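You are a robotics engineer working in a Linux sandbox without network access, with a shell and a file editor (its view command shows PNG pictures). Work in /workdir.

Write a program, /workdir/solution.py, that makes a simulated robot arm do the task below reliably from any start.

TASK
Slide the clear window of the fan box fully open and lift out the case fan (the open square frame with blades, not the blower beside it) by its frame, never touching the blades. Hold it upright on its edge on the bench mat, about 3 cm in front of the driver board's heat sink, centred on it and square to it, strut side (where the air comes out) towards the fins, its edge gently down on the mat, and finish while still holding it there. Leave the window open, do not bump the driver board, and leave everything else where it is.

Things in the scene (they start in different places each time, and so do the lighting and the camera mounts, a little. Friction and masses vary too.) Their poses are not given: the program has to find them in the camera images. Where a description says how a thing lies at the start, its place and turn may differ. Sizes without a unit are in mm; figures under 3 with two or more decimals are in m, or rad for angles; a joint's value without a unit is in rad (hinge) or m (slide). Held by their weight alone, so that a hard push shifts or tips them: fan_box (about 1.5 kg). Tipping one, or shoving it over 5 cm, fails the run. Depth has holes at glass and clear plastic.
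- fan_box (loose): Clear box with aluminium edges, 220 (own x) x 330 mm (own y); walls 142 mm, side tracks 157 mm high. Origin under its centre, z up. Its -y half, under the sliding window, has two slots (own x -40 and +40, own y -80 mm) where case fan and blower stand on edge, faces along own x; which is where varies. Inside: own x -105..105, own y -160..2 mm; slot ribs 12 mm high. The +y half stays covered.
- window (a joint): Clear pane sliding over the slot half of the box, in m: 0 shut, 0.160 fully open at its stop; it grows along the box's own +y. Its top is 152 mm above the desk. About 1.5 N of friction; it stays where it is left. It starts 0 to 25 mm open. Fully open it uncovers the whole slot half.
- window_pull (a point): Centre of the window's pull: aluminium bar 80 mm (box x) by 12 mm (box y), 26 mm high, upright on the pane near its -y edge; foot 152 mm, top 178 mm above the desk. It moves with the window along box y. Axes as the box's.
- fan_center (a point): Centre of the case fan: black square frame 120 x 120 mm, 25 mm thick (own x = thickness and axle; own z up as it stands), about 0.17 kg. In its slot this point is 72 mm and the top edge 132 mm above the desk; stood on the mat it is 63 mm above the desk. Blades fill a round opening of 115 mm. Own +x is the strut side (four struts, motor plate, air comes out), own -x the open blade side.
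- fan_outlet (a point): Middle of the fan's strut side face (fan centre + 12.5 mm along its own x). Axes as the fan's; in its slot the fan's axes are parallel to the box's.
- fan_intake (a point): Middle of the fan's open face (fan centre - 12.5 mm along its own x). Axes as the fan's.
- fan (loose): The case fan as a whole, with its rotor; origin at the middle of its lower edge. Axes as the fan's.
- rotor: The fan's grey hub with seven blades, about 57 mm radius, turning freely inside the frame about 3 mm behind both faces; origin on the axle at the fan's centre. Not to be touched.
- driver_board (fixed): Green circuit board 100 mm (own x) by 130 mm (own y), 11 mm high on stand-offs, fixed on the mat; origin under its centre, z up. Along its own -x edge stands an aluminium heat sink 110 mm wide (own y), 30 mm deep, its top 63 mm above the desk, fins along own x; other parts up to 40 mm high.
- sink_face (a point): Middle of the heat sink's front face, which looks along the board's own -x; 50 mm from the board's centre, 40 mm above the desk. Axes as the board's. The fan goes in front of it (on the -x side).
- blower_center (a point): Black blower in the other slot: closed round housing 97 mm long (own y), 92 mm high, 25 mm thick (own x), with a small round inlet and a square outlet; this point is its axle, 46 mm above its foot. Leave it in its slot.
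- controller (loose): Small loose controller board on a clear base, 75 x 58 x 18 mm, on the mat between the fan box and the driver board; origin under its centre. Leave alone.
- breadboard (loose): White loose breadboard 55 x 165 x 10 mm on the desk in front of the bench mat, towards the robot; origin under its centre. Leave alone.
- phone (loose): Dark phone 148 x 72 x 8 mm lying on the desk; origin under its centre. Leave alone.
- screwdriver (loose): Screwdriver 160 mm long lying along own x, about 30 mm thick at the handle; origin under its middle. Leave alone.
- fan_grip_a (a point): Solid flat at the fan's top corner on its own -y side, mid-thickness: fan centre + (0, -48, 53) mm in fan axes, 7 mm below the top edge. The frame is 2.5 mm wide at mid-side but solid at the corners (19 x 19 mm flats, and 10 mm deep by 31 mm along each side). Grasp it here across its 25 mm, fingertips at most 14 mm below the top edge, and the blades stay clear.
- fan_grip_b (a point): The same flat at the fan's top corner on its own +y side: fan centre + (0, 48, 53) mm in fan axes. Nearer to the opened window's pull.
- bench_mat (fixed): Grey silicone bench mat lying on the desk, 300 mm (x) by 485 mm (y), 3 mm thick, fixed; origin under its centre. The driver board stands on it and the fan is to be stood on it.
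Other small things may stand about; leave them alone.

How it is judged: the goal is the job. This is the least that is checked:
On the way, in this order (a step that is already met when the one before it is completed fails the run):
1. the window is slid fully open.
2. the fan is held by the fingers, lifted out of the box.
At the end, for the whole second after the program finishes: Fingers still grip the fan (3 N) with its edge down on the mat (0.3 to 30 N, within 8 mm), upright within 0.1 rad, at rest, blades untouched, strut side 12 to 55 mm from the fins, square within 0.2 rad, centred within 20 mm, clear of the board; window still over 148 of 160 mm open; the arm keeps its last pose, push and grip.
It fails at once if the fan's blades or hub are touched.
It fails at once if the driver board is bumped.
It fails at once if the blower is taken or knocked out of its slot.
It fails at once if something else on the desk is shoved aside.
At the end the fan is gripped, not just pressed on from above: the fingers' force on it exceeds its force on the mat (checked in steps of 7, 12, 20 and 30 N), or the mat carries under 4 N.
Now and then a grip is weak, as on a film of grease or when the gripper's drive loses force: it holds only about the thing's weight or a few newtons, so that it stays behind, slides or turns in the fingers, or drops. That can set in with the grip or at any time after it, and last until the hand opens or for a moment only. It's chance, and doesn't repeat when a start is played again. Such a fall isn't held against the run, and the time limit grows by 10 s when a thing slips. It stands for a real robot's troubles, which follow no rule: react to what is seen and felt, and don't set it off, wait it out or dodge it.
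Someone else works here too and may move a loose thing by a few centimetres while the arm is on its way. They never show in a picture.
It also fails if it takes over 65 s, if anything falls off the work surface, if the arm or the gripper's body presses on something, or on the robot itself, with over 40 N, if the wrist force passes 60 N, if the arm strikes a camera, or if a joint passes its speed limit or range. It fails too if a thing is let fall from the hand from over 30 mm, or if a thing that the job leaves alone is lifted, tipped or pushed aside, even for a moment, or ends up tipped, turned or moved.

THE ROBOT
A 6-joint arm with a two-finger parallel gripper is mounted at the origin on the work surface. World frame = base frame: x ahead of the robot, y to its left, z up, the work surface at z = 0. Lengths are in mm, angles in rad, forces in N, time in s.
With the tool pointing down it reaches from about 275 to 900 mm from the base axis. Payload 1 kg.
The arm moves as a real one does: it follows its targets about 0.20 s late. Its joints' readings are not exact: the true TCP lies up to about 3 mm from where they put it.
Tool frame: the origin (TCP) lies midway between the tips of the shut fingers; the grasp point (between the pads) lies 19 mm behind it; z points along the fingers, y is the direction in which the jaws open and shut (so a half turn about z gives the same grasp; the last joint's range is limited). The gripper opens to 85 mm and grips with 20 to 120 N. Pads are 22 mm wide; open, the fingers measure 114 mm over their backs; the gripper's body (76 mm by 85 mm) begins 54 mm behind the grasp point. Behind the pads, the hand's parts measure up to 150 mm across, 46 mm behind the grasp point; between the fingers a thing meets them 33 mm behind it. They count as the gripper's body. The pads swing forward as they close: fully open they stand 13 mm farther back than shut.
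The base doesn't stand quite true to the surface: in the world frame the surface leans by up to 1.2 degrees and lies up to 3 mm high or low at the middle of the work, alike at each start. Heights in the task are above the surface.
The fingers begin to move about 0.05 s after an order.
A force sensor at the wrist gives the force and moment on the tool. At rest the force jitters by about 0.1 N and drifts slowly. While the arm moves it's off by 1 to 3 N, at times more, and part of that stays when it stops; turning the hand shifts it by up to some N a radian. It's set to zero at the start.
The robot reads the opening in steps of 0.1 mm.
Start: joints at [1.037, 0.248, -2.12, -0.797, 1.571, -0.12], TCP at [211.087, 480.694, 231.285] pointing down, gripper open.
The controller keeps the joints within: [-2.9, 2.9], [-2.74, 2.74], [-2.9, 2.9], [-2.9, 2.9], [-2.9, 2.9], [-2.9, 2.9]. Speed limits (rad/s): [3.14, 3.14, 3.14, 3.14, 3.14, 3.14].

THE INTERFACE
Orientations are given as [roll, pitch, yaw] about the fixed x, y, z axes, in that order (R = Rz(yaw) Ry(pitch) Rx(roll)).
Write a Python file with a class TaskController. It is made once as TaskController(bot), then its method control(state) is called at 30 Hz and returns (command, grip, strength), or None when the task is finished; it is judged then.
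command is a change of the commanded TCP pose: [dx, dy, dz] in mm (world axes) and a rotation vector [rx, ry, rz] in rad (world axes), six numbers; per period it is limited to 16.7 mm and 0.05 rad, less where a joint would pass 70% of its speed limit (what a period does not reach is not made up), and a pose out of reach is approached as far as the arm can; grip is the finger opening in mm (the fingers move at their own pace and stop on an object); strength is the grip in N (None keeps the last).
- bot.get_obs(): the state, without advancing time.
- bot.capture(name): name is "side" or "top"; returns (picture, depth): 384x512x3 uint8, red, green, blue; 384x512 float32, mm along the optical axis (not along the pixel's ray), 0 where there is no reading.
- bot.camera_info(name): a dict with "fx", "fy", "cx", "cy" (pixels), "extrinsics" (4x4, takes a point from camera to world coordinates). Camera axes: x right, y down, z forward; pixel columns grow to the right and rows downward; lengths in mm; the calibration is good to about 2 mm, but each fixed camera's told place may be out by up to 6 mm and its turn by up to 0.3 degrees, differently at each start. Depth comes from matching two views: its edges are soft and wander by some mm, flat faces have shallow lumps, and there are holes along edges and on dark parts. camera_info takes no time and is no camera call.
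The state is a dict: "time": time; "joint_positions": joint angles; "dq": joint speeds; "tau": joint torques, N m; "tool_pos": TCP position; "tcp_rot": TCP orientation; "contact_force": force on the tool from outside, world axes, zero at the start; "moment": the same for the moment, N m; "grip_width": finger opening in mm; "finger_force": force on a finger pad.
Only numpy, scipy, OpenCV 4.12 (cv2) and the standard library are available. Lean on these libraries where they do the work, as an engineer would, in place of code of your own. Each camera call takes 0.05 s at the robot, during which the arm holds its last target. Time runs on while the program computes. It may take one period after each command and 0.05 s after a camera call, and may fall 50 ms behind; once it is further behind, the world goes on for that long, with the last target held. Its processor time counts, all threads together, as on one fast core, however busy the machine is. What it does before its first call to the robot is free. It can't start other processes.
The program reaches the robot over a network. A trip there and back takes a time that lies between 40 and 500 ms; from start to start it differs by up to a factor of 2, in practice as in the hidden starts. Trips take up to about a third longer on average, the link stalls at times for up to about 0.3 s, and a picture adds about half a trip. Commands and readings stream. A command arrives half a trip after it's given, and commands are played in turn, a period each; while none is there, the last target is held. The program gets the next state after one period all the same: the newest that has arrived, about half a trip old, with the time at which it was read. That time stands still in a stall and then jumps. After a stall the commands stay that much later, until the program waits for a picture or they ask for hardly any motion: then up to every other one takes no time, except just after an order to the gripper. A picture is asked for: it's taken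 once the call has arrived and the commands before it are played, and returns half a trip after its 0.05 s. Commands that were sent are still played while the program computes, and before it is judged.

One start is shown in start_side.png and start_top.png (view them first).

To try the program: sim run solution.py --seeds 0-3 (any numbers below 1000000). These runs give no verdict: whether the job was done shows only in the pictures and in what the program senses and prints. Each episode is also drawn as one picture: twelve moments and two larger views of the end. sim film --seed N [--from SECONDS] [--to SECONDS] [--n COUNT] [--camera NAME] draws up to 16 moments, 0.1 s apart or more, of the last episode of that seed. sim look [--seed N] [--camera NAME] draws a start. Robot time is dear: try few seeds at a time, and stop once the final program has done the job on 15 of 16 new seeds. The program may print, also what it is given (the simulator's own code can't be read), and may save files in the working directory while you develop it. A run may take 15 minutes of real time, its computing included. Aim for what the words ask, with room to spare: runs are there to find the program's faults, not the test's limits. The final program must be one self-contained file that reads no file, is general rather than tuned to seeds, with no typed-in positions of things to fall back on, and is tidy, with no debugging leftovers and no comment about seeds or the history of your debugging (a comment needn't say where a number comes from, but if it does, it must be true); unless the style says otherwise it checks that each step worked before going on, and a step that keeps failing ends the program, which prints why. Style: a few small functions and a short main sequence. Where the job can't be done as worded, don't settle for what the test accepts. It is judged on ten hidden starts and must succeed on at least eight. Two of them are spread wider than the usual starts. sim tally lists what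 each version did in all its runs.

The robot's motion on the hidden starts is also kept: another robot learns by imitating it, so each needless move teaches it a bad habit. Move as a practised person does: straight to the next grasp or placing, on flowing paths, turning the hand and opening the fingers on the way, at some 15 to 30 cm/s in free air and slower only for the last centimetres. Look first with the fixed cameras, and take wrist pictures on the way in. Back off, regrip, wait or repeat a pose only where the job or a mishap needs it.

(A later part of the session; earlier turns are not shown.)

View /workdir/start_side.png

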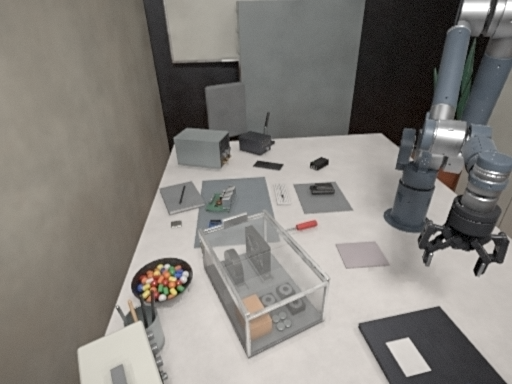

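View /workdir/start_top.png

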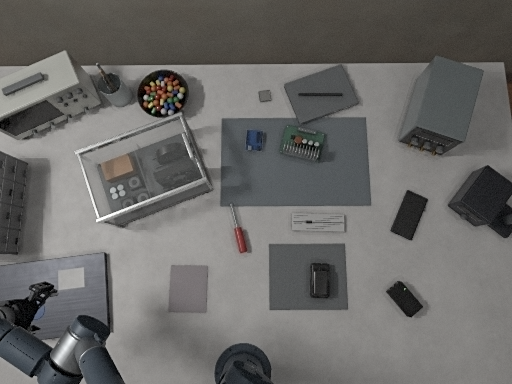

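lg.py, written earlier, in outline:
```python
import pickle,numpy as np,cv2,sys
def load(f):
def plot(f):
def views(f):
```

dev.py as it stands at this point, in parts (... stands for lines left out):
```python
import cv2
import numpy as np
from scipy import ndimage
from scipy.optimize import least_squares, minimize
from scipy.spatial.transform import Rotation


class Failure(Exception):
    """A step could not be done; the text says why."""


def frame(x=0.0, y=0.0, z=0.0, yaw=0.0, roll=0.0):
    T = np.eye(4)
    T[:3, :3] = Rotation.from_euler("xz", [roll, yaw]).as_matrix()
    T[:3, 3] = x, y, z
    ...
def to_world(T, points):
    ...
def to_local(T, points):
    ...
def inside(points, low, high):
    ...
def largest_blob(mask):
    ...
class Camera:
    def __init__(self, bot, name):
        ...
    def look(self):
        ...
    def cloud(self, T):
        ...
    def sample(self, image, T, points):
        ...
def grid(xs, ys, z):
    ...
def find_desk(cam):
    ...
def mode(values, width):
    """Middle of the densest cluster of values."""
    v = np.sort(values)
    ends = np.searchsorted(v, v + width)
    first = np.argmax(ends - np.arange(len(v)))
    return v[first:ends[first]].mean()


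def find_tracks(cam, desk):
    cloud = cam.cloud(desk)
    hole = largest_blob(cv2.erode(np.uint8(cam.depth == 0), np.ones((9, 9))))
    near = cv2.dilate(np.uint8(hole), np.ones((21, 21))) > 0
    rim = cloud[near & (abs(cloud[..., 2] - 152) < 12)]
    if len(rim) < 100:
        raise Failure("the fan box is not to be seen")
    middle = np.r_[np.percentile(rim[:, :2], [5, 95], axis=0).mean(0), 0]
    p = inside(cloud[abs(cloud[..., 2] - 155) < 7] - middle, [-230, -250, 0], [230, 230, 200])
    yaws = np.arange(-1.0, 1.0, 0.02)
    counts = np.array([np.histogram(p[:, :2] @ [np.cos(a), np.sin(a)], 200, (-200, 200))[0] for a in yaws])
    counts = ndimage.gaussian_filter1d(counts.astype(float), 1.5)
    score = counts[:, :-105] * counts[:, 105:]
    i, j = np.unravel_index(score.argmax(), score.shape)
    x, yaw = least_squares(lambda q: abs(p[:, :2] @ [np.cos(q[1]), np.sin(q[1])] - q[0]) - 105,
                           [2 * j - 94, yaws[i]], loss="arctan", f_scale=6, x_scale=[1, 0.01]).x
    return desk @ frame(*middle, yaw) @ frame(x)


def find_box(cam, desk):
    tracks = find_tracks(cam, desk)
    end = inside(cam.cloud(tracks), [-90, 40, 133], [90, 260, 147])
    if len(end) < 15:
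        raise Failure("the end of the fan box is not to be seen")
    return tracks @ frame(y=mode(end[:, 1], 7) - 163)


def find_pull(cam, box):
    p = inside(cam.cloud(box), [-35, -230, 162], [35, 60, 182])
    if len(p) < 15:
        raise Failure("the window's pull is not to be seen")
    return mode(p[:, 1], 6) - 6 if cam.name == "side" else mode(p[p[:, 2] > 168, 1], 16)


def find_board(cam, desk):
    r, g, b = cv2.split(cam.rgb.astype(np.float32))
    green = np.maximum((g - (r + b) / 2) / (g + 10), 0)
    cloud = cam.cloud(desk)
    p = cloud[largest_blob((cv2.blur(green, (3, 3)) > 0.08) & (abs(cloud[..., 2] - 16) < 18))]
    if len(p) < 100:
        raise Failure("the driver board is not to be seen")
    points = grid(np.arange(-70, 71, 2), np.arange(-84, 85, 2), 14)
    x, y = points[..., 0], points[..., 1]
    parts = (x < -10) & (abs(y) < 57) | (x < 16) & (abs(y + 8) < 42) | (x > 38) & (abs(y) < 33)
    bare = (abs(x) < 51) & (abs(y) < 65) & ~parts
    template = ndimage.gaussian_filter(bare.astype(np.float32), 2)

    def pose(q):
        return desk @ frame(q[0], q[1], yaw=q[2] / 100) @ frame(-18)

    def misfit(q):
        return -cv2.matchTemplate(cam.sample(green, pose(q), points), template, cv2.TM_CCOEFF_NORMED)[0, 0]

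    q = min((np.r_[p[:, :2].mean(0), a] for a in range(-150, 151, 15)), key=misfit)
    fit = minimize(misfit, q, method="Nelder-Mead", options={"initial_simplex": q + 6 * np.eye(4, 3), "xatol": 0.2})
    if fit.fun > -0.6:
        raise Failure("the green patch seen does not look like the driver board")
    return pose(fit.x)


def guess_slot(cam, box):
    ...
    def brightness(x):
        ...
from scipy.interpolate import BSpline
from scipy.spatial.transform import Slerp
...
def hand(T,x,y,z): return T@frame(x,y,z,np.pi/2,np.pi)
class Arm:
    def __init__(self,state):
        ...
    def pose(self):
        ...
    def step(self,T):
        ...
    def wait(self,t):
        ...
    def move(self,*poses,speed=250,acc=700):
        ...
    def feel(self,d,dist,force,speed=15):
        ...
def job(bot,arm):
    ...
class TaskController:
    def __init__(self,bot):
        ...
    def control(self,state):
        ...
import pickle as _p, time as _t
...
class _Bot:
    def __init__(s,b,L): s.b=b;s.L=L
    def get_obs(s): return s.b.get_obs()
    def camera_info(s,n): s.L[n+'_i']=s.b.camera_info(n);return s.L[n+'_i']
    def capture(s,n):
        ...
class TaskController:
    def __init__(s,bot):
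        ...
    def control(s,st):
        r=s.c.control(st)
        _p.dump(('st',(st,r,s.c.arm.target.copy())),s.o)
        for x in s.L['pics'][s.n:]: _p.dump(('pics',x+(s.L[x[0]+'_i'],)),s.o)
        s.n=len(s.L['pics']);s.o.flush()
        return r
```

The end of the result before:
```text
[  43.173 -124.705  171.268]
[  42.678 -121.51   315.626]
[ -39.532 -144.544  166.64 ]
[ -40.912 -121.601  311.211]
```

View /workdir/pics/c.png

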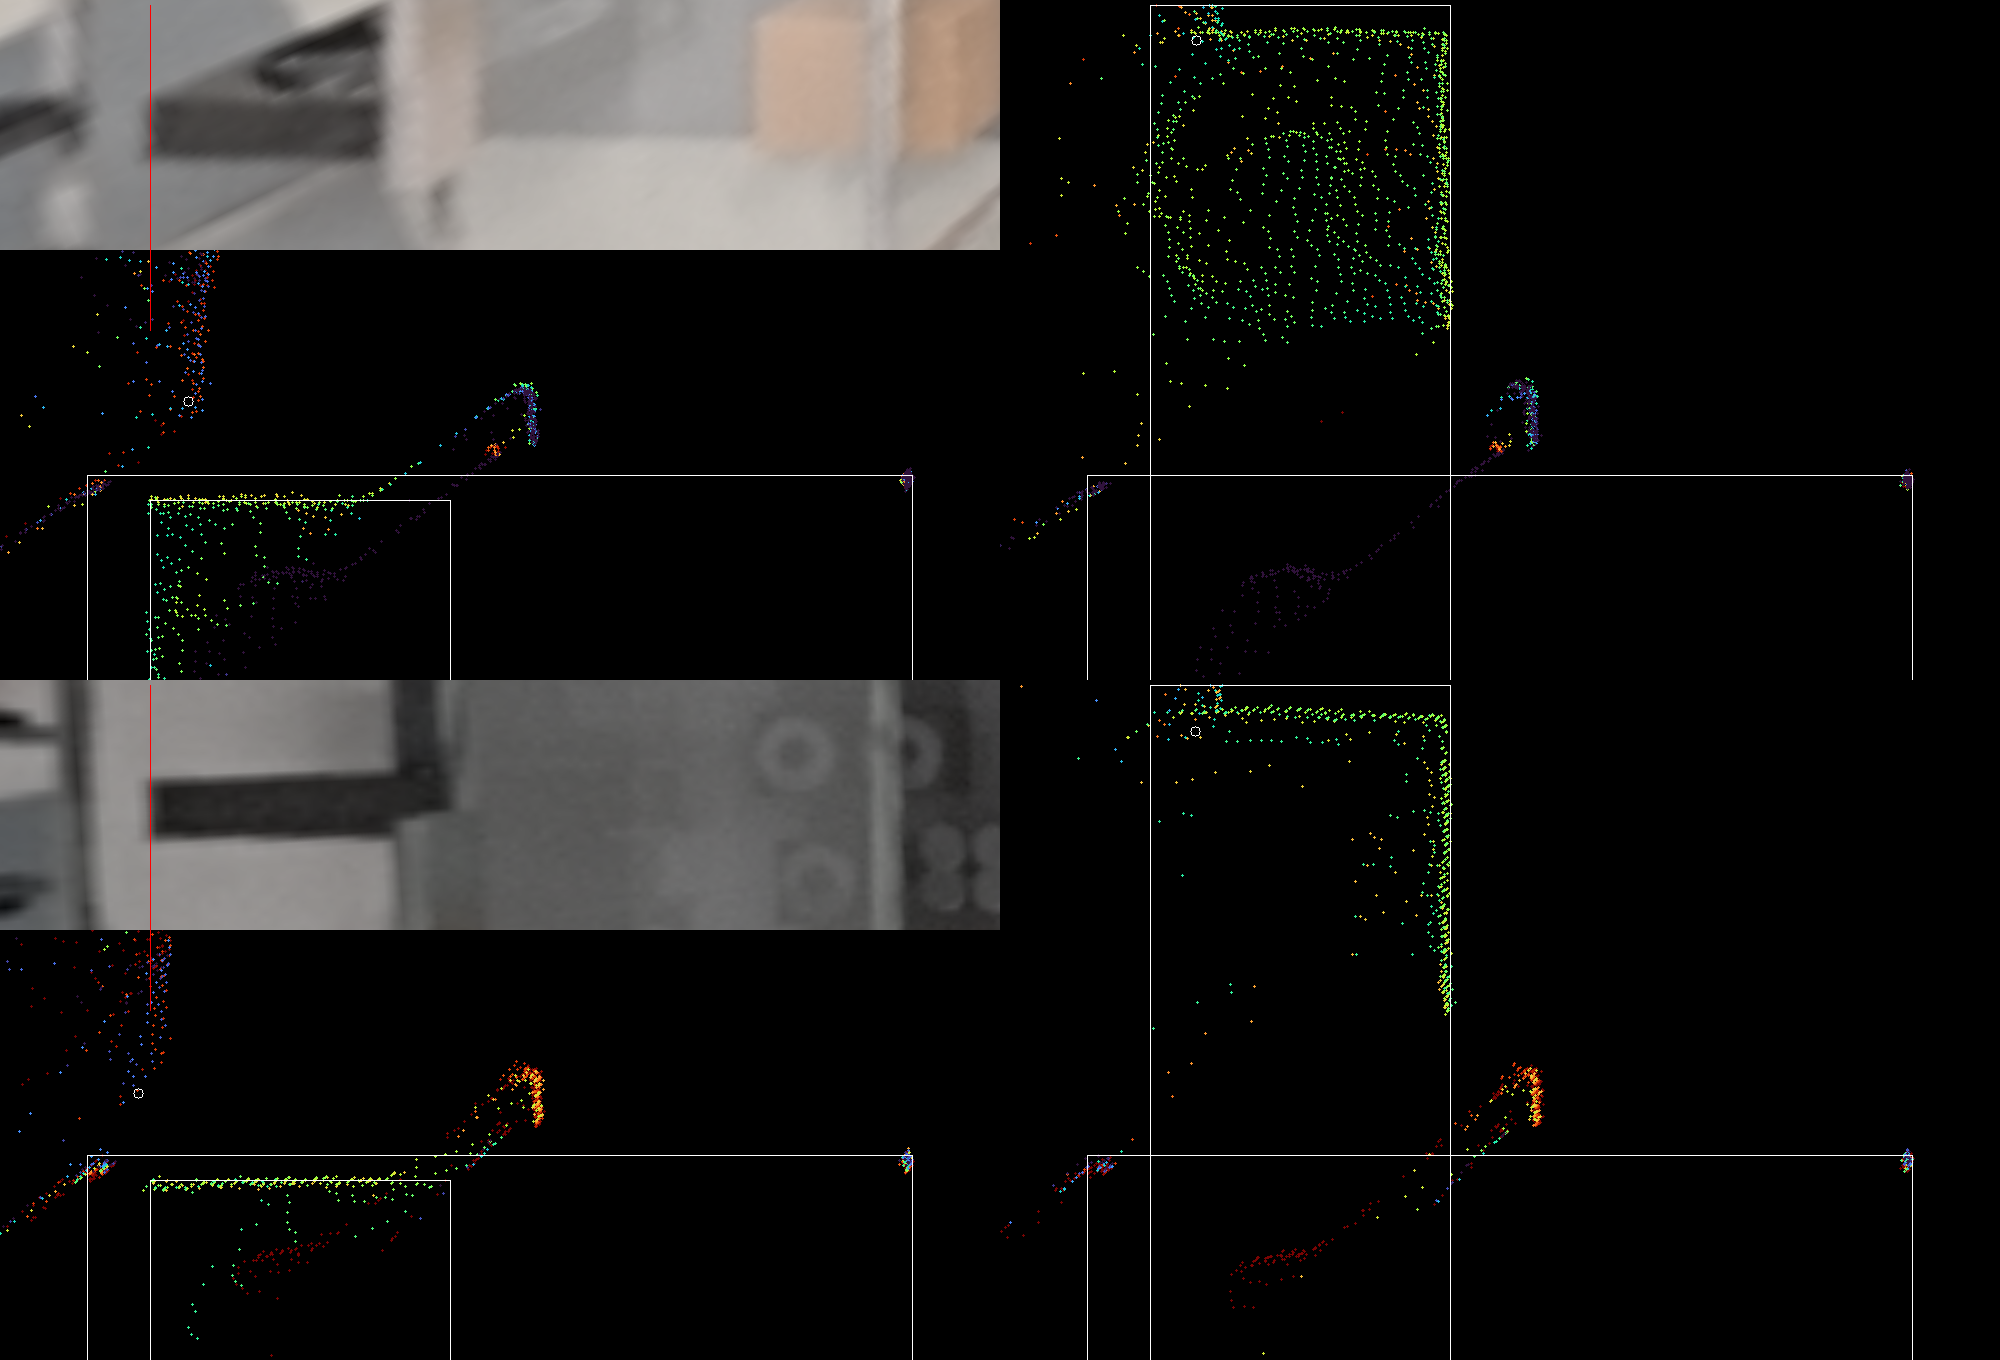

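```bash
cd /workdir; cat > solution.py <<'E'
"""Open the fan box, lift out the case fan and hold it on the mat in front of the heat sink.

Lengths are in mm and poses are 4x4 matrices. Every step that moves the arm is a generator
which yields one command per control period.
"""
import cv2
import numpy as np
from numpy.linalg import inv, norm
from scipy import ndimage
from scipy.interpolate import BSpline
from scipy.optimize import least_squares, minimize
from scipy.spatial.transform import Rotation, Slerp

DT = 1 / 30
SLOTS_X, SLOT_Y, SLOT_Z = (-40, 40), -80, 72  # fan centre in the box
PLACE = (-50 - 30 - 12.5, 0, 63)              # fan centre before the board, 30 mm from the fins
GRIP = (0, -49, 49)                           # fingertips on the fan's solid corner
PULL_OPEN = 7                                 # box y of the pull with the window at its stop
PULL_REACH = 6 + 11                           # half the pull plus half a pad
OPENING, STRENGTH = 50, 60
MAT_FORCE = 3.0
TRIES = 4


class Failure(Exception):
    """A step could not be done; the text says why."""


# ---------------------------------------------------------------- geometry

def frame(x=0.0, y=0.0, z=0.0, yaw=0.0, roll=0.0):
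    T = np.eye(4)
    T[:3, :3] = Rotation.from_euler("xz", [roll, yaw]).as_matrix()
    T[:3, 3] = x, y, z
    return T


def hand(T, x, y, z):
    """Tool pose at a point of frame T, pointing down, jaws along T's x."""
    return T @ frame(x, y, z, np.pi / 2, np.pi)


def grasp(fan, above=0.0):
    return hand(fan @ frame(z=above), *GRIP)


def to_world(T, points):
    return np.asarray(points) @ T[:3, :3].T + T[:3, 3]


def to_local(T, points):
    return (np.asarray(points) - T[:3, 3]) @ T[:3, :3]


def inside(points, low, high):
    return points[((points > low) & (points < high)).all(-1)]


def grid(xs, ys, z):
    x, y = np.meshgrid(xs, ys)
    return np.dstack([x, y, np.full(x.shape, z)])


def mode(values, width):
    """Middle of the densest cluster of values."""
    v = np.sort(values)
    ends = np.searchsorted(v, v + width)
    first = np.argmax(ends - np.arange(len(v)))
    return float(v[first:ends[first]].mean())


def largest_blob(mask):
    count, labels, stats, _ = cv2.connectedComponentsWithStats(np.uint8(mask))
    return labels == (1 + np.argmax(stats[1:, cv2.CC_STAT_AREA]) if count > 1 else -1)


# ---------------------------------------------------------------- seeing

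class Camera:
    """A fixed camera, its latest picture and the desk's frame as it sees it."""

    def __init__(self, bot, name):
        info = bot.camera_info(name)
        self.bot, self.name = bot, name
        self.K = np.array([[info["fx"], 0, info["cx"]], [0, info["fy"], info["cy"]], [0, 0, 1]])
        self.pose = np.array(info["extrinsics"], float)
        self.look()
        v, u = np.indices(self.depth.shape)
        self.rays = cv2.transform(np.float32(np.dstack([u, v])), inv(self.K))
        self.desk = find_desk(self)

    def look(self):
        self.rgb, self.depth = self.bot.capture(self.name)
        return self

    def correct(self, T):
        self.pose, self.desk = T @ self.pose, T @ self.desk

    def cloud(self, T):
        """Every pixel's point in frame T, NaN where there is no depth."""
        depth = np.where(self.depth > 0, self.depth, np.float32("nan"))
        return cv2.transform(self.rays * depth[..., None], (inv(T) @ self.pose)[:3])

    def sample(self, image, T, points):
        """The image's values where a grid of points of frame T appears."""
        uvw = to_local(self.pose, to_world(T, points)) @ self.K.T
        return cv2.remap(image, np.float32(uvw[..., :2] / uvw[..., 2:]), None, cv2.INTER_LINEAR)


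def find_desk(cam):
    p = inside(cam.cloud(np.eye(4))[::4, ::4], [100, -600, -35], [900, 600, 35])
    A, flat = np.c_[p[:, :2], np.ones(len(p))], np.ones(len(p), bool)
    for tolerance in (10, 6, 4, 3, 3):
        plane = np.linalg.lstsq(A[flat], p[flat, 2], rcond=None)[0]
        flat = abs(A @ plane - p[:, 2]) < tolerance
    desk = frame(z=plane[2])
    desk[:3, :3] = Rotation.from_rotvec([plane[1], -plane[0], 0]).as_matrix()
    return desk


def find_tracks(cam):
    """Frame midway between the box's side tracks, which border the largest hole in the depth."""
    cloud = cam.cloud(cam.desk)
    hole = largest_blob(cv2.erode(np.uint8(cam.depth == 0), np.ones((9, 9))))
    rim = cloud[(cv2.dilate(np.uint8(hole), np.ones((21, 21))) > 0) & (abs(cloud[..., 2] - 152) < 12)]
    if len(rim) < 50:
        raise Failure("the fan box is not to be seen")
    middle = np.r_[np.percentile(rim[:, :2], [5, 95], axis=0).mean(0), 0]
    p = inside(cloud[abs(cloud[..., 2] - 155) < 7] - middle, [-260, -340, 0], [260, 220, 200])

    def across(yaw):
        return p[:, :2] @ [np.cos(yaw), np.sin(yaw)]

    yaws = np.arange(-1.0, 1.0, 0.02)
    counts = np.array([np.histogram(across(yaw), 200, (-200, 200))[0] for yaw in yaws], float)
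    counts = ndimage.gaussian_filter1d(counts, 1.5)
    pairs = counts[:, :-105] * counts[:, 105:]  # two lines 210 mm apart, in bins of 2 mm
    i, j = np.unravel_index(pairs.argmax(), pairs.shape)
    x, yaw = least_squares(lambda q: abs(across(q[1]) - q[0]) - 105, [2 * j - 94, yaws[i]],
                           loss="arctan", f_scale=6, x_scale=[1, 0.01]).x
    return cam.desk @ frame(*middle, yaw) @ frame(x)


def find_box(side):
    tracks = find_tracks(side)
    end_rail = inside(side.cloud(tracks), [-90, -30, 133], [90, 260, 147])
    if len(end_rail) < 15:
        raise Failure("the end of the fan box is not to be seen")
    return tracks @ frame(y=mode(end_rail[:, 1], 7) - 163)


def find_pull(cam, box):
    """Box y of the pull's centre: the side camera sees its +y face, the top camera its top."""
    p = inside(cam.cloud(box), [-35, -230, 162 if cam.name == "side" else 168], [35, 60, 182])
    if len(p) < 12:
        raise Failure("the window's pull is not to be seen")
    return mode(p[:, 1], 6) - 6 if cam.name == "side" else mode(p[:, 1], 16)


def reconcile(top, side):
    """Average out the two cameras' mounting errors, so that they agree on the desk and the pull."""
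    seen = [T @ frame(y=find_pull(cam, T), z=165) for cam, T in ((top, find_tracks(top)), (side, find_box(side)))]
    mean = np.mean(seen, axis=0)
    mean[:3, :3] = Rotation.from_matrix([T[:3, :3] for T in seen]).mean().as_matrix()
    # At mid reach the desk is known to lie nearer to z = 0 than the cameras can tell.
    mean[2, 3] -= 0.6 * np.mean([to_world(cam.desk, [590, 0, 0])[2] for cam in (top, side)])
    for cam, T in zip((top, side), seen):
        cam.correct(mean @ inv(T))


def find_board(top):
    """Fit the shape of the board's bare green surface to the top picture."""
    r, g, b = cv2.split(np.float32(top.rgb))
    green = np.maximum((g - (r + b) / 2) / (g + 10), 0)
    cloud = top.cloud(top.desk)
    patch = cloud[largest_blob((cv2.blur(green, (3, 3)) > 0.08) & (abs(cloud[..., 2] - 16) < 18))]
    if len(patch) < 60:
        raise Failure("the driver board is not to be seen")
    points = grid(np.arange(-70, 71, 2), np.arange(-84, 85, 2), 14)
    x, y = points[..., 0], points[..., 1]
    parts = (x < -10) & (abs(y) < 57) | (x < 16) & (abs(y + 8) < 42) | (x > 38) & (abs(y) < 33)
    template = ndimage.gaussian_filter(np.float32((abs(x) < 51) & (abs(y) < 65) & ~parts), 2)

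    def pose(q):
        return top.desk @ frame(q[0], q[1], yaw=np.radians(q[2])) @ frame(-18)

    def misfit(q):
        return -cv2.matchTemplate(top.sample(green, pose(q), points), template, cv2.TM_CCOEFF_NORMED)[0, 0]

    q = min((np.r_[patch[:, :2].mean(0), degrees] for degrees in range(-88, 89, 8)), key=misfit)
    fit = minimize(misfit, q, method="Nelder-Mead", options={"initial_simplex": q + 5 * np.eye(4, 3), "xatol": 0.2})
    if fit.fun > -0.6:
        raise Failure("the green patch does not look like the driver board")
    return pose(fit.x)


def darker_slot(side, box):
    """The slot where, through the shut window, something dark reaches the fan's height."""
    grey = cv2.cvtColor(side.rgb, cv2.COLOR_RGB2GRAY)
    corner = grid(np.arange(-7, 8, 2), np.arange(-54, -30, 3), 60)
    return min((box @ frame(x, SLOT_Y, SLOT_Z) for x in SLOTS_X), key=lambda T: side.sample(grey, T, corner).mean())


def find_fan_in_box(side):
    """The fan's pose from its top edge, which stands above the blower's; None if it is not there."""
    box = find_box(side)
    slots = [box @ frame(x, SLOT_Y, SLOT_Z) for x in SLOTS_X]
    tops = [inside(side.cloud(T), [-22, -72, 54], [22, 20, 66]) for T in slots]
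    slot, top = max(zip(slots, tops), key=lambda pair: len(pair[1]))
    print("top", [len(t) for t in tops], np.median(top, 0), np.percentile(top[:, 1], 2))  #D
    return slot if len(top) > 60 else None


def find_held_fan(side, arm):
    """Fit the fan's outline below the fingers. Returns its pose and its tilt about the axle."""
    jaws = side.desk[:3, :3].T @ arm.pose[:3, 1]
    pivot = side.desk @ frame(*to_local(side.desk, arm.pose[:3, 3]), yaw=np.arctan2(jaws[1], jaws[0]))
    p = inside(side.cloud(pivot), [-18, -40, -170], [18, 140, 25])
    p = p[(norm(p[:, 1:], axis=1) > 25) & (to_world(inv(side.desk) @ pivot, p)[:, 2] > 15)]
    if len(p) < 40:
        raise Failure("the fan is not to be seen in the fingers")

    def pose(q):
        return frame(q[0], roll=np.radians(q[3])) @ frame(0, q[1] - GRIP[1], q[2] - GRIP[2])

    def gaps(q):
        return np.r_[(abs(to_local(pose(q), p)) - [12.5, 60, 60]).max(1), np.repeat(q[1:3], 20) / 8]

    q = min((np.r_[0.0, 0, 0, degrees] for degrees in range(-70, 16, 5)), key=lambda q: abs(gaps(q)).clip(0, 12).sum())
    q = least_squares(gaps, q, loss="arctan", f_scale=5, max_nfev=15).x
    print("held", len(p), q)  #D
    return pivot @ pose(q), np.radians(q[3])


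# ---------------------------------------------------------------- moving

class Arm:
    """Keeps the commanded pose and turns paths into commands."""

    def __init__(self):
        self.state, self.target, self.opening = None, None, OPENING

    @property
    def pose(self):
        T = frame(*self.state["tool_pos"])
        T[:3, :3] = Rotation.from_euler("xyz", self.state["tcp_rot"]).as_matrix()
        return T

    @property
    def load(self):
        return np.r_[self.state["contact_force"], self.state["moment"]]

    @property
    def holding(self):
        return 20 < self.state["grip_width"] < 30

    @property
    def firm(self):
        return self.holding and self.state["finger_force"] > STRENGTH / 2

    def step(self, T):
        turn = Rotation.from_matrix(T[:3, :3] @ self.target[:3, :3].T).as_rotvec()
        shift, self.target = (T - self.target)[:3, 3], T
        return np.r_[shift, turn], self.opening, STRENGTH

    def wait(self, seconds, until=lambda: False):
        """Hold still; returns the median load felt meanwhile."""
        end, loads = self.state["time"] + seconds, [self.load]
        while self.state["time"] < end and not until():
            yield self.step(self.target)
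            loads.append(self.load)
        return np.median(loads, axis=0)

    def settle(self, within=2.0):
        yield from self.wait(1.0, lambda: norm((self.pose - self.target)[:3, 3]) < within)

    def move(self, *poses, speed=250, accel=700, until=lambda: False):
        """Move to the last pose, rounding the corners at the others. False if `until` cut it short."""
        corners, k = [T[:3, 3] for T in (self.target, *poses)], min(2, len(poses))
        knots = np.r_[[0] * k, np.linspace(0, 1, len(corners) - k + 1), [1] * k]
        path = BSpline(knots, corners, k)(np.linspace(0, 1, 200))
        along = np.r_[0, np.cumsum(norm(np.diff(path, axis=0), axis=1))]
        ends = Rotation.from_matrix([self.target[:3, :3], poses[-1][:3, :3]])
        length = max(along[-1], speed * (ends[0].inv() * ends[1]).magnitude(), 0.1)  # turns at most 1 rad/s
        speed = min(speed, np.sqrt(accel * length))
        ramp = np.hanning(int(1.3 * speed / accel / DT) + 3)[1:-1]
        done = np.cumsum(np.convolve(np.ones(int(length / speed / DT) + 1), ramp))
        done /= done[-1]
        for share, R in zip(done, Slerp([0, 1], ends)(done).as_matrix()):
            if until():
                return False
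            T = frame(*(np.interp(share * along[-1], along, c) for c in path.T))
            T[:3, :3] = R
            yield self.step(T)
        return True

    def feel(self, direction, reach, force, speed):
        """Creep until the resistance rises by `force`. Returns its value before the rise, or None."""
        start, felt = self.target[:3, 3], []
        for _ in range(int((reach / speed + 2) / DT)):
            sent, gone = (self.target[:3, 3] - start) @ direction, (self.pose[:3, 3] - start) @ direction
            if gone > -1:
                felt.append(-self.load[:3] @ direction)
            if len(felt) > 4 and min(felt[-2:]) > np.median(felt[:-2]) + force:
                return np.median(felt[:-2])
            if gone > reach - 1:
                break
            may_advance = sent < min(reach, max(gone, 0) + 0.45 * speed)  # not blindly through a stall
            yield self.step(frame(*(direction * speed * DT * may_advance)) @ self.target)
        return None

    def close(self):
        self.opening = 0
        yield from self.wait(1.2, lambda: self.firm)
        yield from self.wait(0.1)
        return self.firm

    def release(self):
        self.opening = OPENING
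        yield from self.wait(1.2, lambda: self.state["grip_width"] > OPENING - 5)


# ---------------------------------------------------------------- the job

def open_window(arm, side):
    """Push the pull to its stop with the sides of the fingers, and end above the fan's corner."""
    box = find_box(side)
    for _ in range(TRIES):
        yield from arm.move(hand(box, 0, find_pull(side, box) - 35, 200))
        before, box = box, find_box(side.look())
        print("moved", (box - before)[:3, 3])  #D
        if norm(to_world(box, [0, -165, 0]) - to_world(before, [0, -165, 0])) > 8:
            continue
        pull, fan = find_pull(side, box), darker_slot(side, box)
        yield from arm.move(hand(box, 0, pull - 38, 161), hand(box, 0, pull - 10, 161),
                            hand(box, 0, PULL_OPEN - PULL_REACH - 13, 161), speed=150)
        r = yield from arm.feel(box[:3, 1], reach=24, force=1.0, speed=16)
        print("stop", r, to_local(box, arm.pose[:3, 3]))  #D
        yield from arm.move(grasp(fan, 44))
        before, box = box, find_box(side.look())
        print("nudged", (box - before)[:3, 3], "pull", find_pull(side, box))  #D
        if find_pull(side, box) > PULL_OPEN - 6:
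            return
    raise Failure("the window does not slide fully open")


def job(bot, arm):
    yield np.zeros(6), 85, STRENGTH
    top, side = Camera(bot, "top"), Camera(bot, "side")
    reconcile(top, side)
    place = find_board(top) @ frame(*PLACE)
    arm.state = bot.get_obs()
    arm.target = arm.pose
    print("start", arm.state["tool_pos"], arm.state["tcp_rot"])
    yield from open_window(arm, side)
    fan = find_fan_in_box(side)
    yield from arm.move(grasp(fan, 25), grasp(fan), speed=100)
    yield from arm.settle()
    empty = arm.load
    print("close", (yield from arm.close()))
    rise = 200
    yield from arm.move(grasp(fan, 120), grasp(fan, rise), grasp(place, rise), grasp(place, 60))
    yield from arm.settle()
    find_held_fan(side.look(), arm)
    print("load", arm.load - empty)
    yield from arm.move(grasp(place, 9), speed=100)
    r = yield from arm.feel(-place[:3, 2], reach=20, force=1.0, speed=8)
    print("mat", r, to_local(place, arm.pose[:3, 3]))
    yield from arm.wait(.5)
    find_held_fan(side.look(), arm)
    top.look()
    yield from arm.wait(.05)


class TaskController:
    def __init__(self, bot):
        self.arm = Arm()
        self.commands = job(bot, self.arm)

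    def control(self, state):
        self.arm.state = state
        try:
            return next(self.commands, None)
        except Failure as why:
            print(f"Stopped: {why}.")
            return None
E
sed -i 's/s.c.arm.target.copy()/s.c.arm.pose if s.c.arm.target is None else s.c.arm.target.copy()/' wrap.txt
cat solution.py wrap.txt > dev.py; sim run dev.py --seeds 8-13
```

```text
seed 8: ran (21.17 s, 0.17 s of it while the program computed)
  peaks (forces smoothed over 0.04 s; joint_speed as a share of its limit): {'wrist_N': 8.3, 'joint_speed': 0.23}
  printed:
    data/r_310384.pkl
    start [208.85 476.8  227.36] [-3.14  0.01  1.16]
    moved [ 0.4  -0.12  0.01]
    stop 1.8087713666360001 [  2.52  -5.4  164.87]
    nudged [-0.22  3.04 -0.01] pull 7.322588920593262
    top [0, 150] [  0.87 -22.38  60.55] -65.29147
    close True
    held 350 [ 1.14 -9.53 -6.42 -1.9 ]
    load [-0.33  0.33 -2.03 -0.07  0.02 -0.01]
    mat None [  0.94 -44.76  58.18]
    held 329 [ -0.77 -10.81  -5.44  -3.11]
seed 9: ran (20.49 s, 0.15 s of it while the program computed)
  peaks (forces smoothed over 0.04 s; joint_speed as a share of its limit): {'wrist_N': 5.54, 'joint_speed': 0.22}
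  printed:
    data/r_288684.pkl
    start [208.87 476.84 227.43] [-3.14  0.01  1.16]
    moved [ 0.23 -0.01  0.  ]
    stop 1.4873369416229285 [  2.18 -11.56 164.77]
    nudged [1.12 3.1  0.02] pull 8.212160110473633
    top [0, 157] [  0.09 -21.52  57.65] -64.94644
    close True
    held 312 [  0.67 -10.29  -6.44   0.14]
    load [ 0.1  -0.17 -1.89 -0.07  0.03  0.01]
    mat None [  1.15 -44.67  58.08]
    held 287 [  0.24 -10.47  -5.49  -0.78]
seed 10: ran (14.5 s, 0.17 s of it while the program computed)
  peaks (forces smoothed over 0.04 s; joint_speed as a share of its limit): {'wrist_N': 6.15, 'joint_speed': 0.22}
  printed:
    data/r_315049.pkl
    start [208.87 476.78 227.35] [-3.14  0.01  1.16]
    moved [ 0.31 -0.08  0.  ]
    stop 1.7625092765840498 [  1.59  -9.92 164.75]
    nudged [0.59 4.99 0.02] pull 6.215935707092285
    top [0, 146] [  0.73 -21.96  59.53] -60.716015
    close True
    Stopped: the fan is not to be seen in the fingers.
seed 11: ran (19.94 s, 0.15 s of it while the program computed)
  peaks (forces smoothed over 0.04 s; joint_speed as a share of its limit): {'wrist_N': 6.11, 'joint_speed': 0.25}
  printed:
    data/r_285203.pkl
    start [208.86 476.79 227.37] [-3.14  0.01  1.16]
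    moved [ 0.25 -0.18  0.  ]
    stop 1.684086167080102 [  0.4   -6.03 164.63]
    nudged [1.26 3.44 0.01] pull 7.9722900390625
    top [0, 160] [ -1.16 -17.02  58.66] -48.283756
    close True
    held 218 [ -4.19   7.77 -10.3   -1.63]
    load [ 0.28 -0.04 -1.49 -0.09 -0.01 -0.01]
    mat None [  1.97 -44.94  58.15]
    held 218 [-2.    7.7  -4.8  -0.47]
seed 12: ran (20.51 s, 0.16 s of it while the program computed)
  peaks (forces smoothed over 0.04 s; joint_speed as a share of its limit): {'wrist_N': 6.21, 'joint_speed': 0.21}
  printed:
    data/r_298055.pkl
    start [208.87 476.83 227.4 ] [-3.14  0.01  1.16]
    moved [ 0.01 -0.01  0.  ]
    stop 1.5747877564957617 [  2.14 -11.04 164.89]
    nudged [0.93 3.59 0.01] pull 7.301861763000488
    top [0, 148] [  0.27 -21.48  57.59] -53.017162
    close True
    held 299 [ 1.44 -1.64 -8.05  1.12]
    load [-0.03  0.15 -2.14 -0.1   0.01 -0.  ]
    mat None [  1.54 -44.76  58.12]
    held 296 [ 2.1   1.4  -4.59 -2.14]
seed 13: ran (20.45 s, 0.17 s of it while the program computed)
  peaks (forces smoothed over 0.04 s; joint_speed as a share of its limit): {'wrist_N': 6.21, 'joint_speed': 0.26}
  printed:
    data/r_312578.pkl
    start [208.91 476.83 227.41] [-3.14  0.01  1.16]
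    moved [0.11 0.22 0.  ]
    stop 1.6932443011139204 [  1.98  -9.69 164.85]
    nudged [0.19 3.62 0.  ] pull 7.635396957397461
    top [137, 0] [  0.55 -19.84  57.84] -51.451107
    close True
    held 196 [ 2.11 -0.45 -5.93 -3.45]
    load [ 0.12  0.2  -1.7  -0.09  0.02 -0.  ]
    mat None [  1.59 -44.79  58.08]
    held 213 [ 0.96 -4.88 -8.84  0.65]
seed 8 drawn, picture: /workdir/pics/film_16_8.png
seed 9 drawn, picture: /workdir/pics/film_16_9.png
seed 10 drawn, picture: /workdir/pics/film_16_10.png
seed 11 drawn, picture: /workdir/pics/film_16_11.png
seed 12 drawn, picture: /workdir/pics/film_16_12.png
seed 13 drawn, picture: /workdir/pics/film_16_13.png
6 run
```

```bash
cd /workdir; python3 lg.py 315049; sim film --seed 10 --from 9 --to 14 --n 16
```

View /workdir/pics/p.png

View /workdir/pics/film_16_10.png

```text
picture: /workdir/pics/part_0_10.png
```

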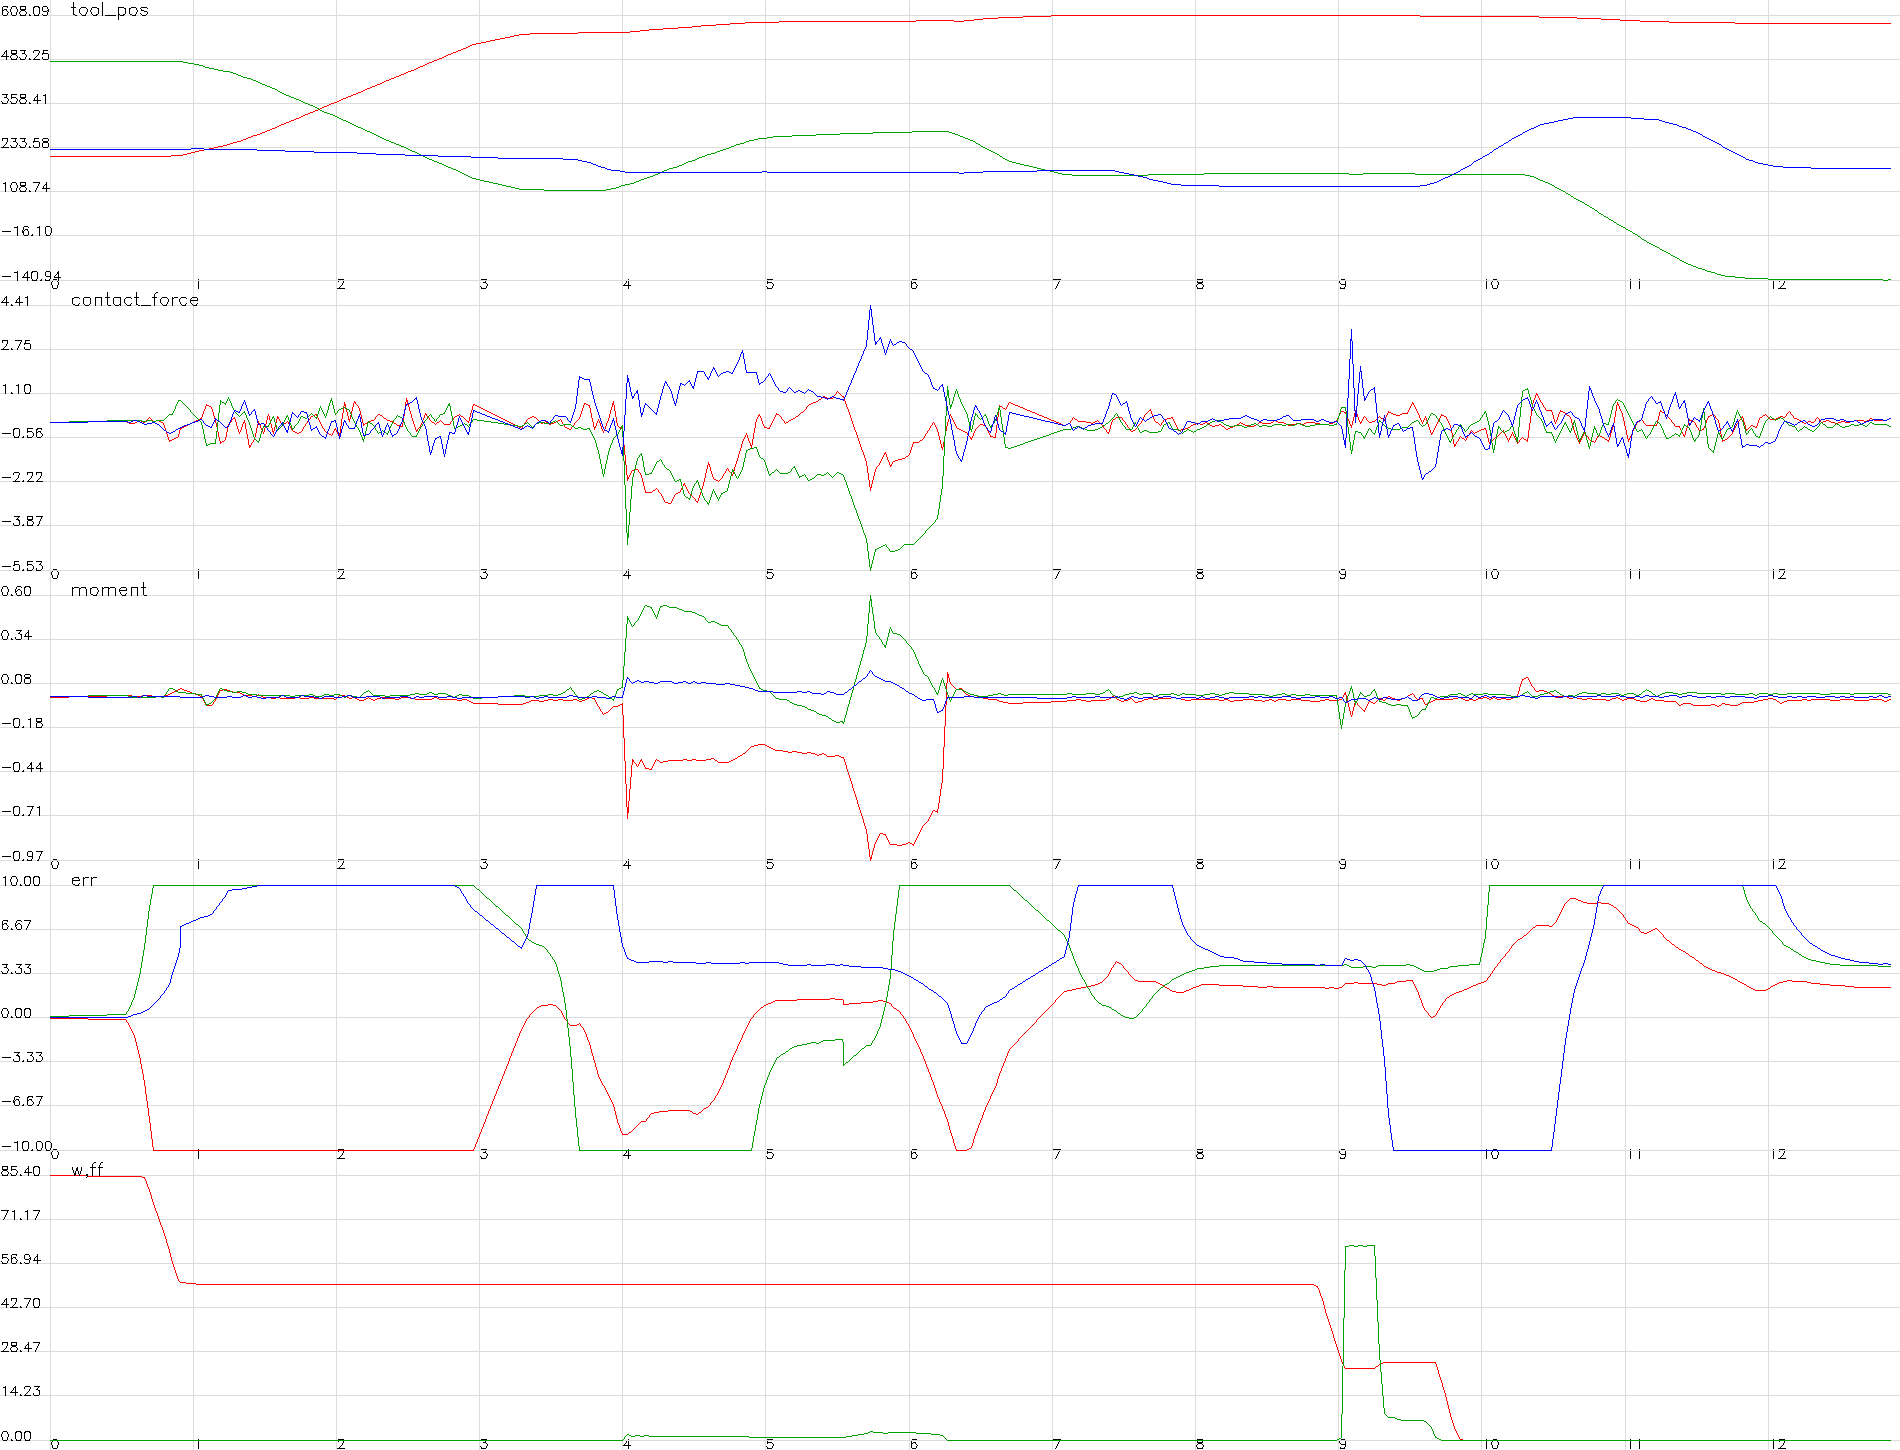

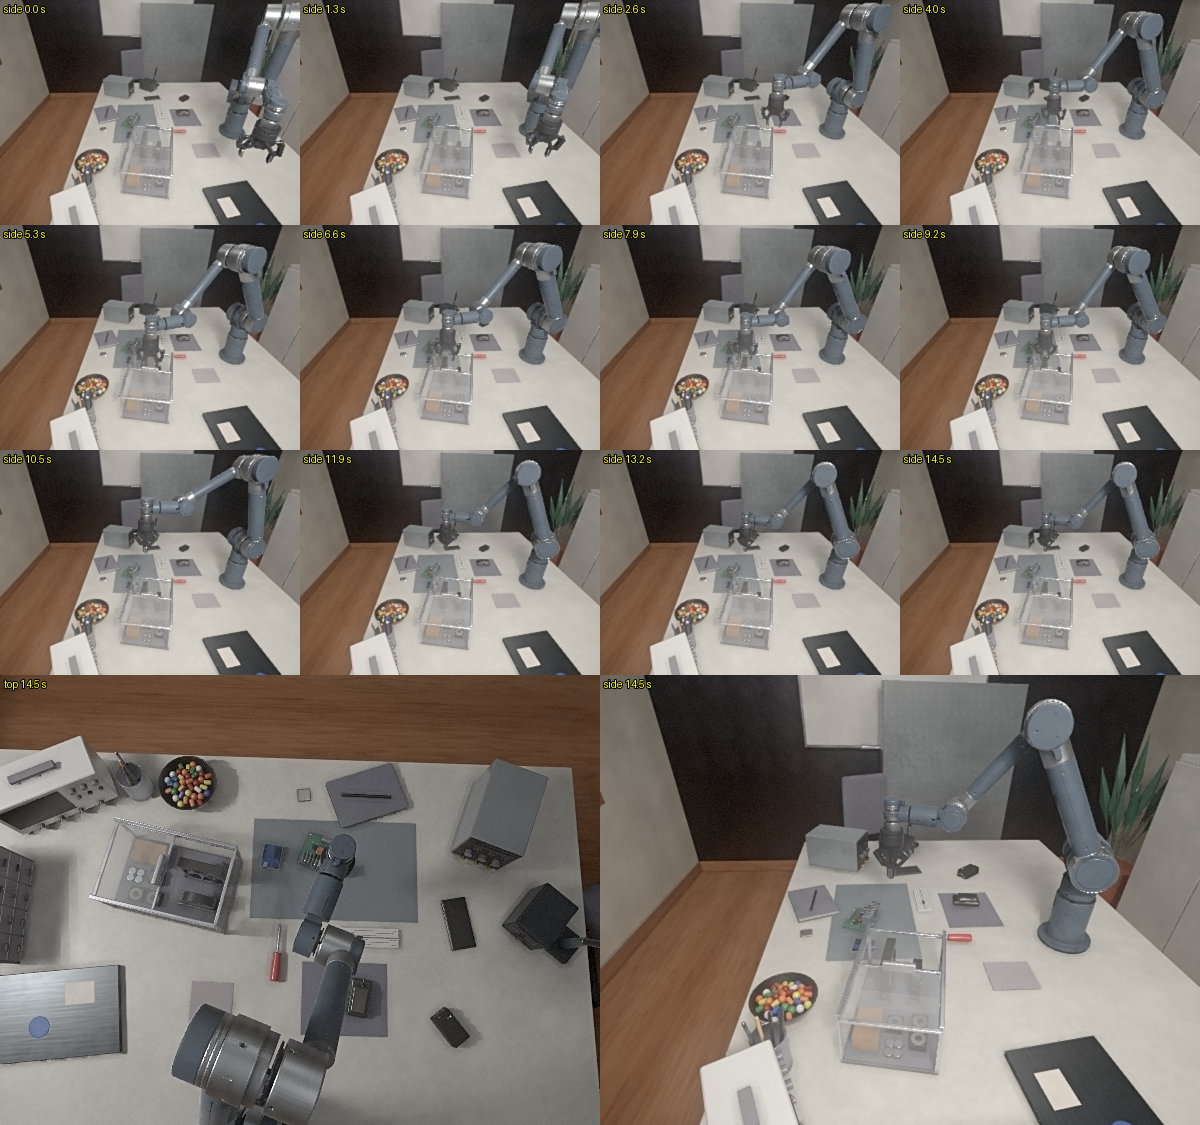

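```bash
cd /workdir; cat > rp.py <<'E'
from solution import *
from lg import load
class B:
    def __init__(s,P): s.P=P;s.k=None
    def camera_info(s,n): return next(p[3] for p in s.P if p[0]==n)
    def capture(s,n): return next(p[2] for p in s.P if p[0]==n) if s.k is None else s.P[s.k][2]
def setup(f):
    P=load(f)['pics'];b=B(P);top,side=Camera(b,'top'),Camera(b,'side');reconcile(top,side);return P,b,top,side
E
cat > v7.py <<'E'
from rp import *
R=[]
for f in '310384 288684 315049 285203 298055 312578'.split():
    P,b,top,side=setup(f);b.k=3;side.look();T=find_fan_in_box(side)
    g=grid(np.arange(-40,40,.25),np.arange(-100,20,.25),60);a=side.sample(side.rgb,T,g)[...,::-1].copy();cv2.rectangle(a,(110,160),(210,500),(0,0,255))
    z=side.sample(np.nan_to_num(side.cloud(T)[...,2]),T,g);h=cv2.applyColorMap(np.uint8(np.clip(z*3,0,255)),cv2.COLORMAP_TURBO);cv2.rectangle(h,(110,160),(210,500),(255,255,255));R.append(np.vstack([a,h]))
    ys=np.arange(-82,-30,.5);pr=side.sample(np.float32(side.rgb).mean(2),T,grid(np.arange(-8,9,2),ys,60)).mean(1);d=ndimage.gaussian_filter1d(pr,4,order=1)
    print(f,'rgb',ys[d.argmin()]+60)
    if len(P)>5:
        arm=Arm();arm.state=P[4][1];b.k=4;find_held_fan(side.look(),arm)
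cv2.imwrite('pics/c.png',np.hstack(R))
E
python3 v7.py
```

View /workdir/pics/c.png

```text
top [0, 150] [  0.866 -22.381  60.553] -65.29147
310384 rgb -7.5
held 350 [ 1.169 -9.53  -6.306 -1.894]
top [0, 157] [  0.088 -21.517  57.647] -64.94644
288684 rgb -4.0
held 312 [  0.661 -10.263  -6.415   0.137]
top [0, 146] [  0.732 -21.964  59.532] -60.716015
315049 rgb -3.5
top [0, 160] [ -1.157 -17.025  58.655] -48.283756
285203 rgb 10.0
held 218 [ -4.192   7.722 -10.276  -1.63 ]
top [0, 148] [  0.27  -21.477  57.592] -53.017162
298055 rgb 4.5
held 299 [ 1.447 -1.669 -8.003  1.116]
top [137, 0] [  0.548 -19.843  57.84 ] -51.451107
312578 rgb 3.5
held 196 [ 2.108 -0.539 -5.934 -3.341]
```

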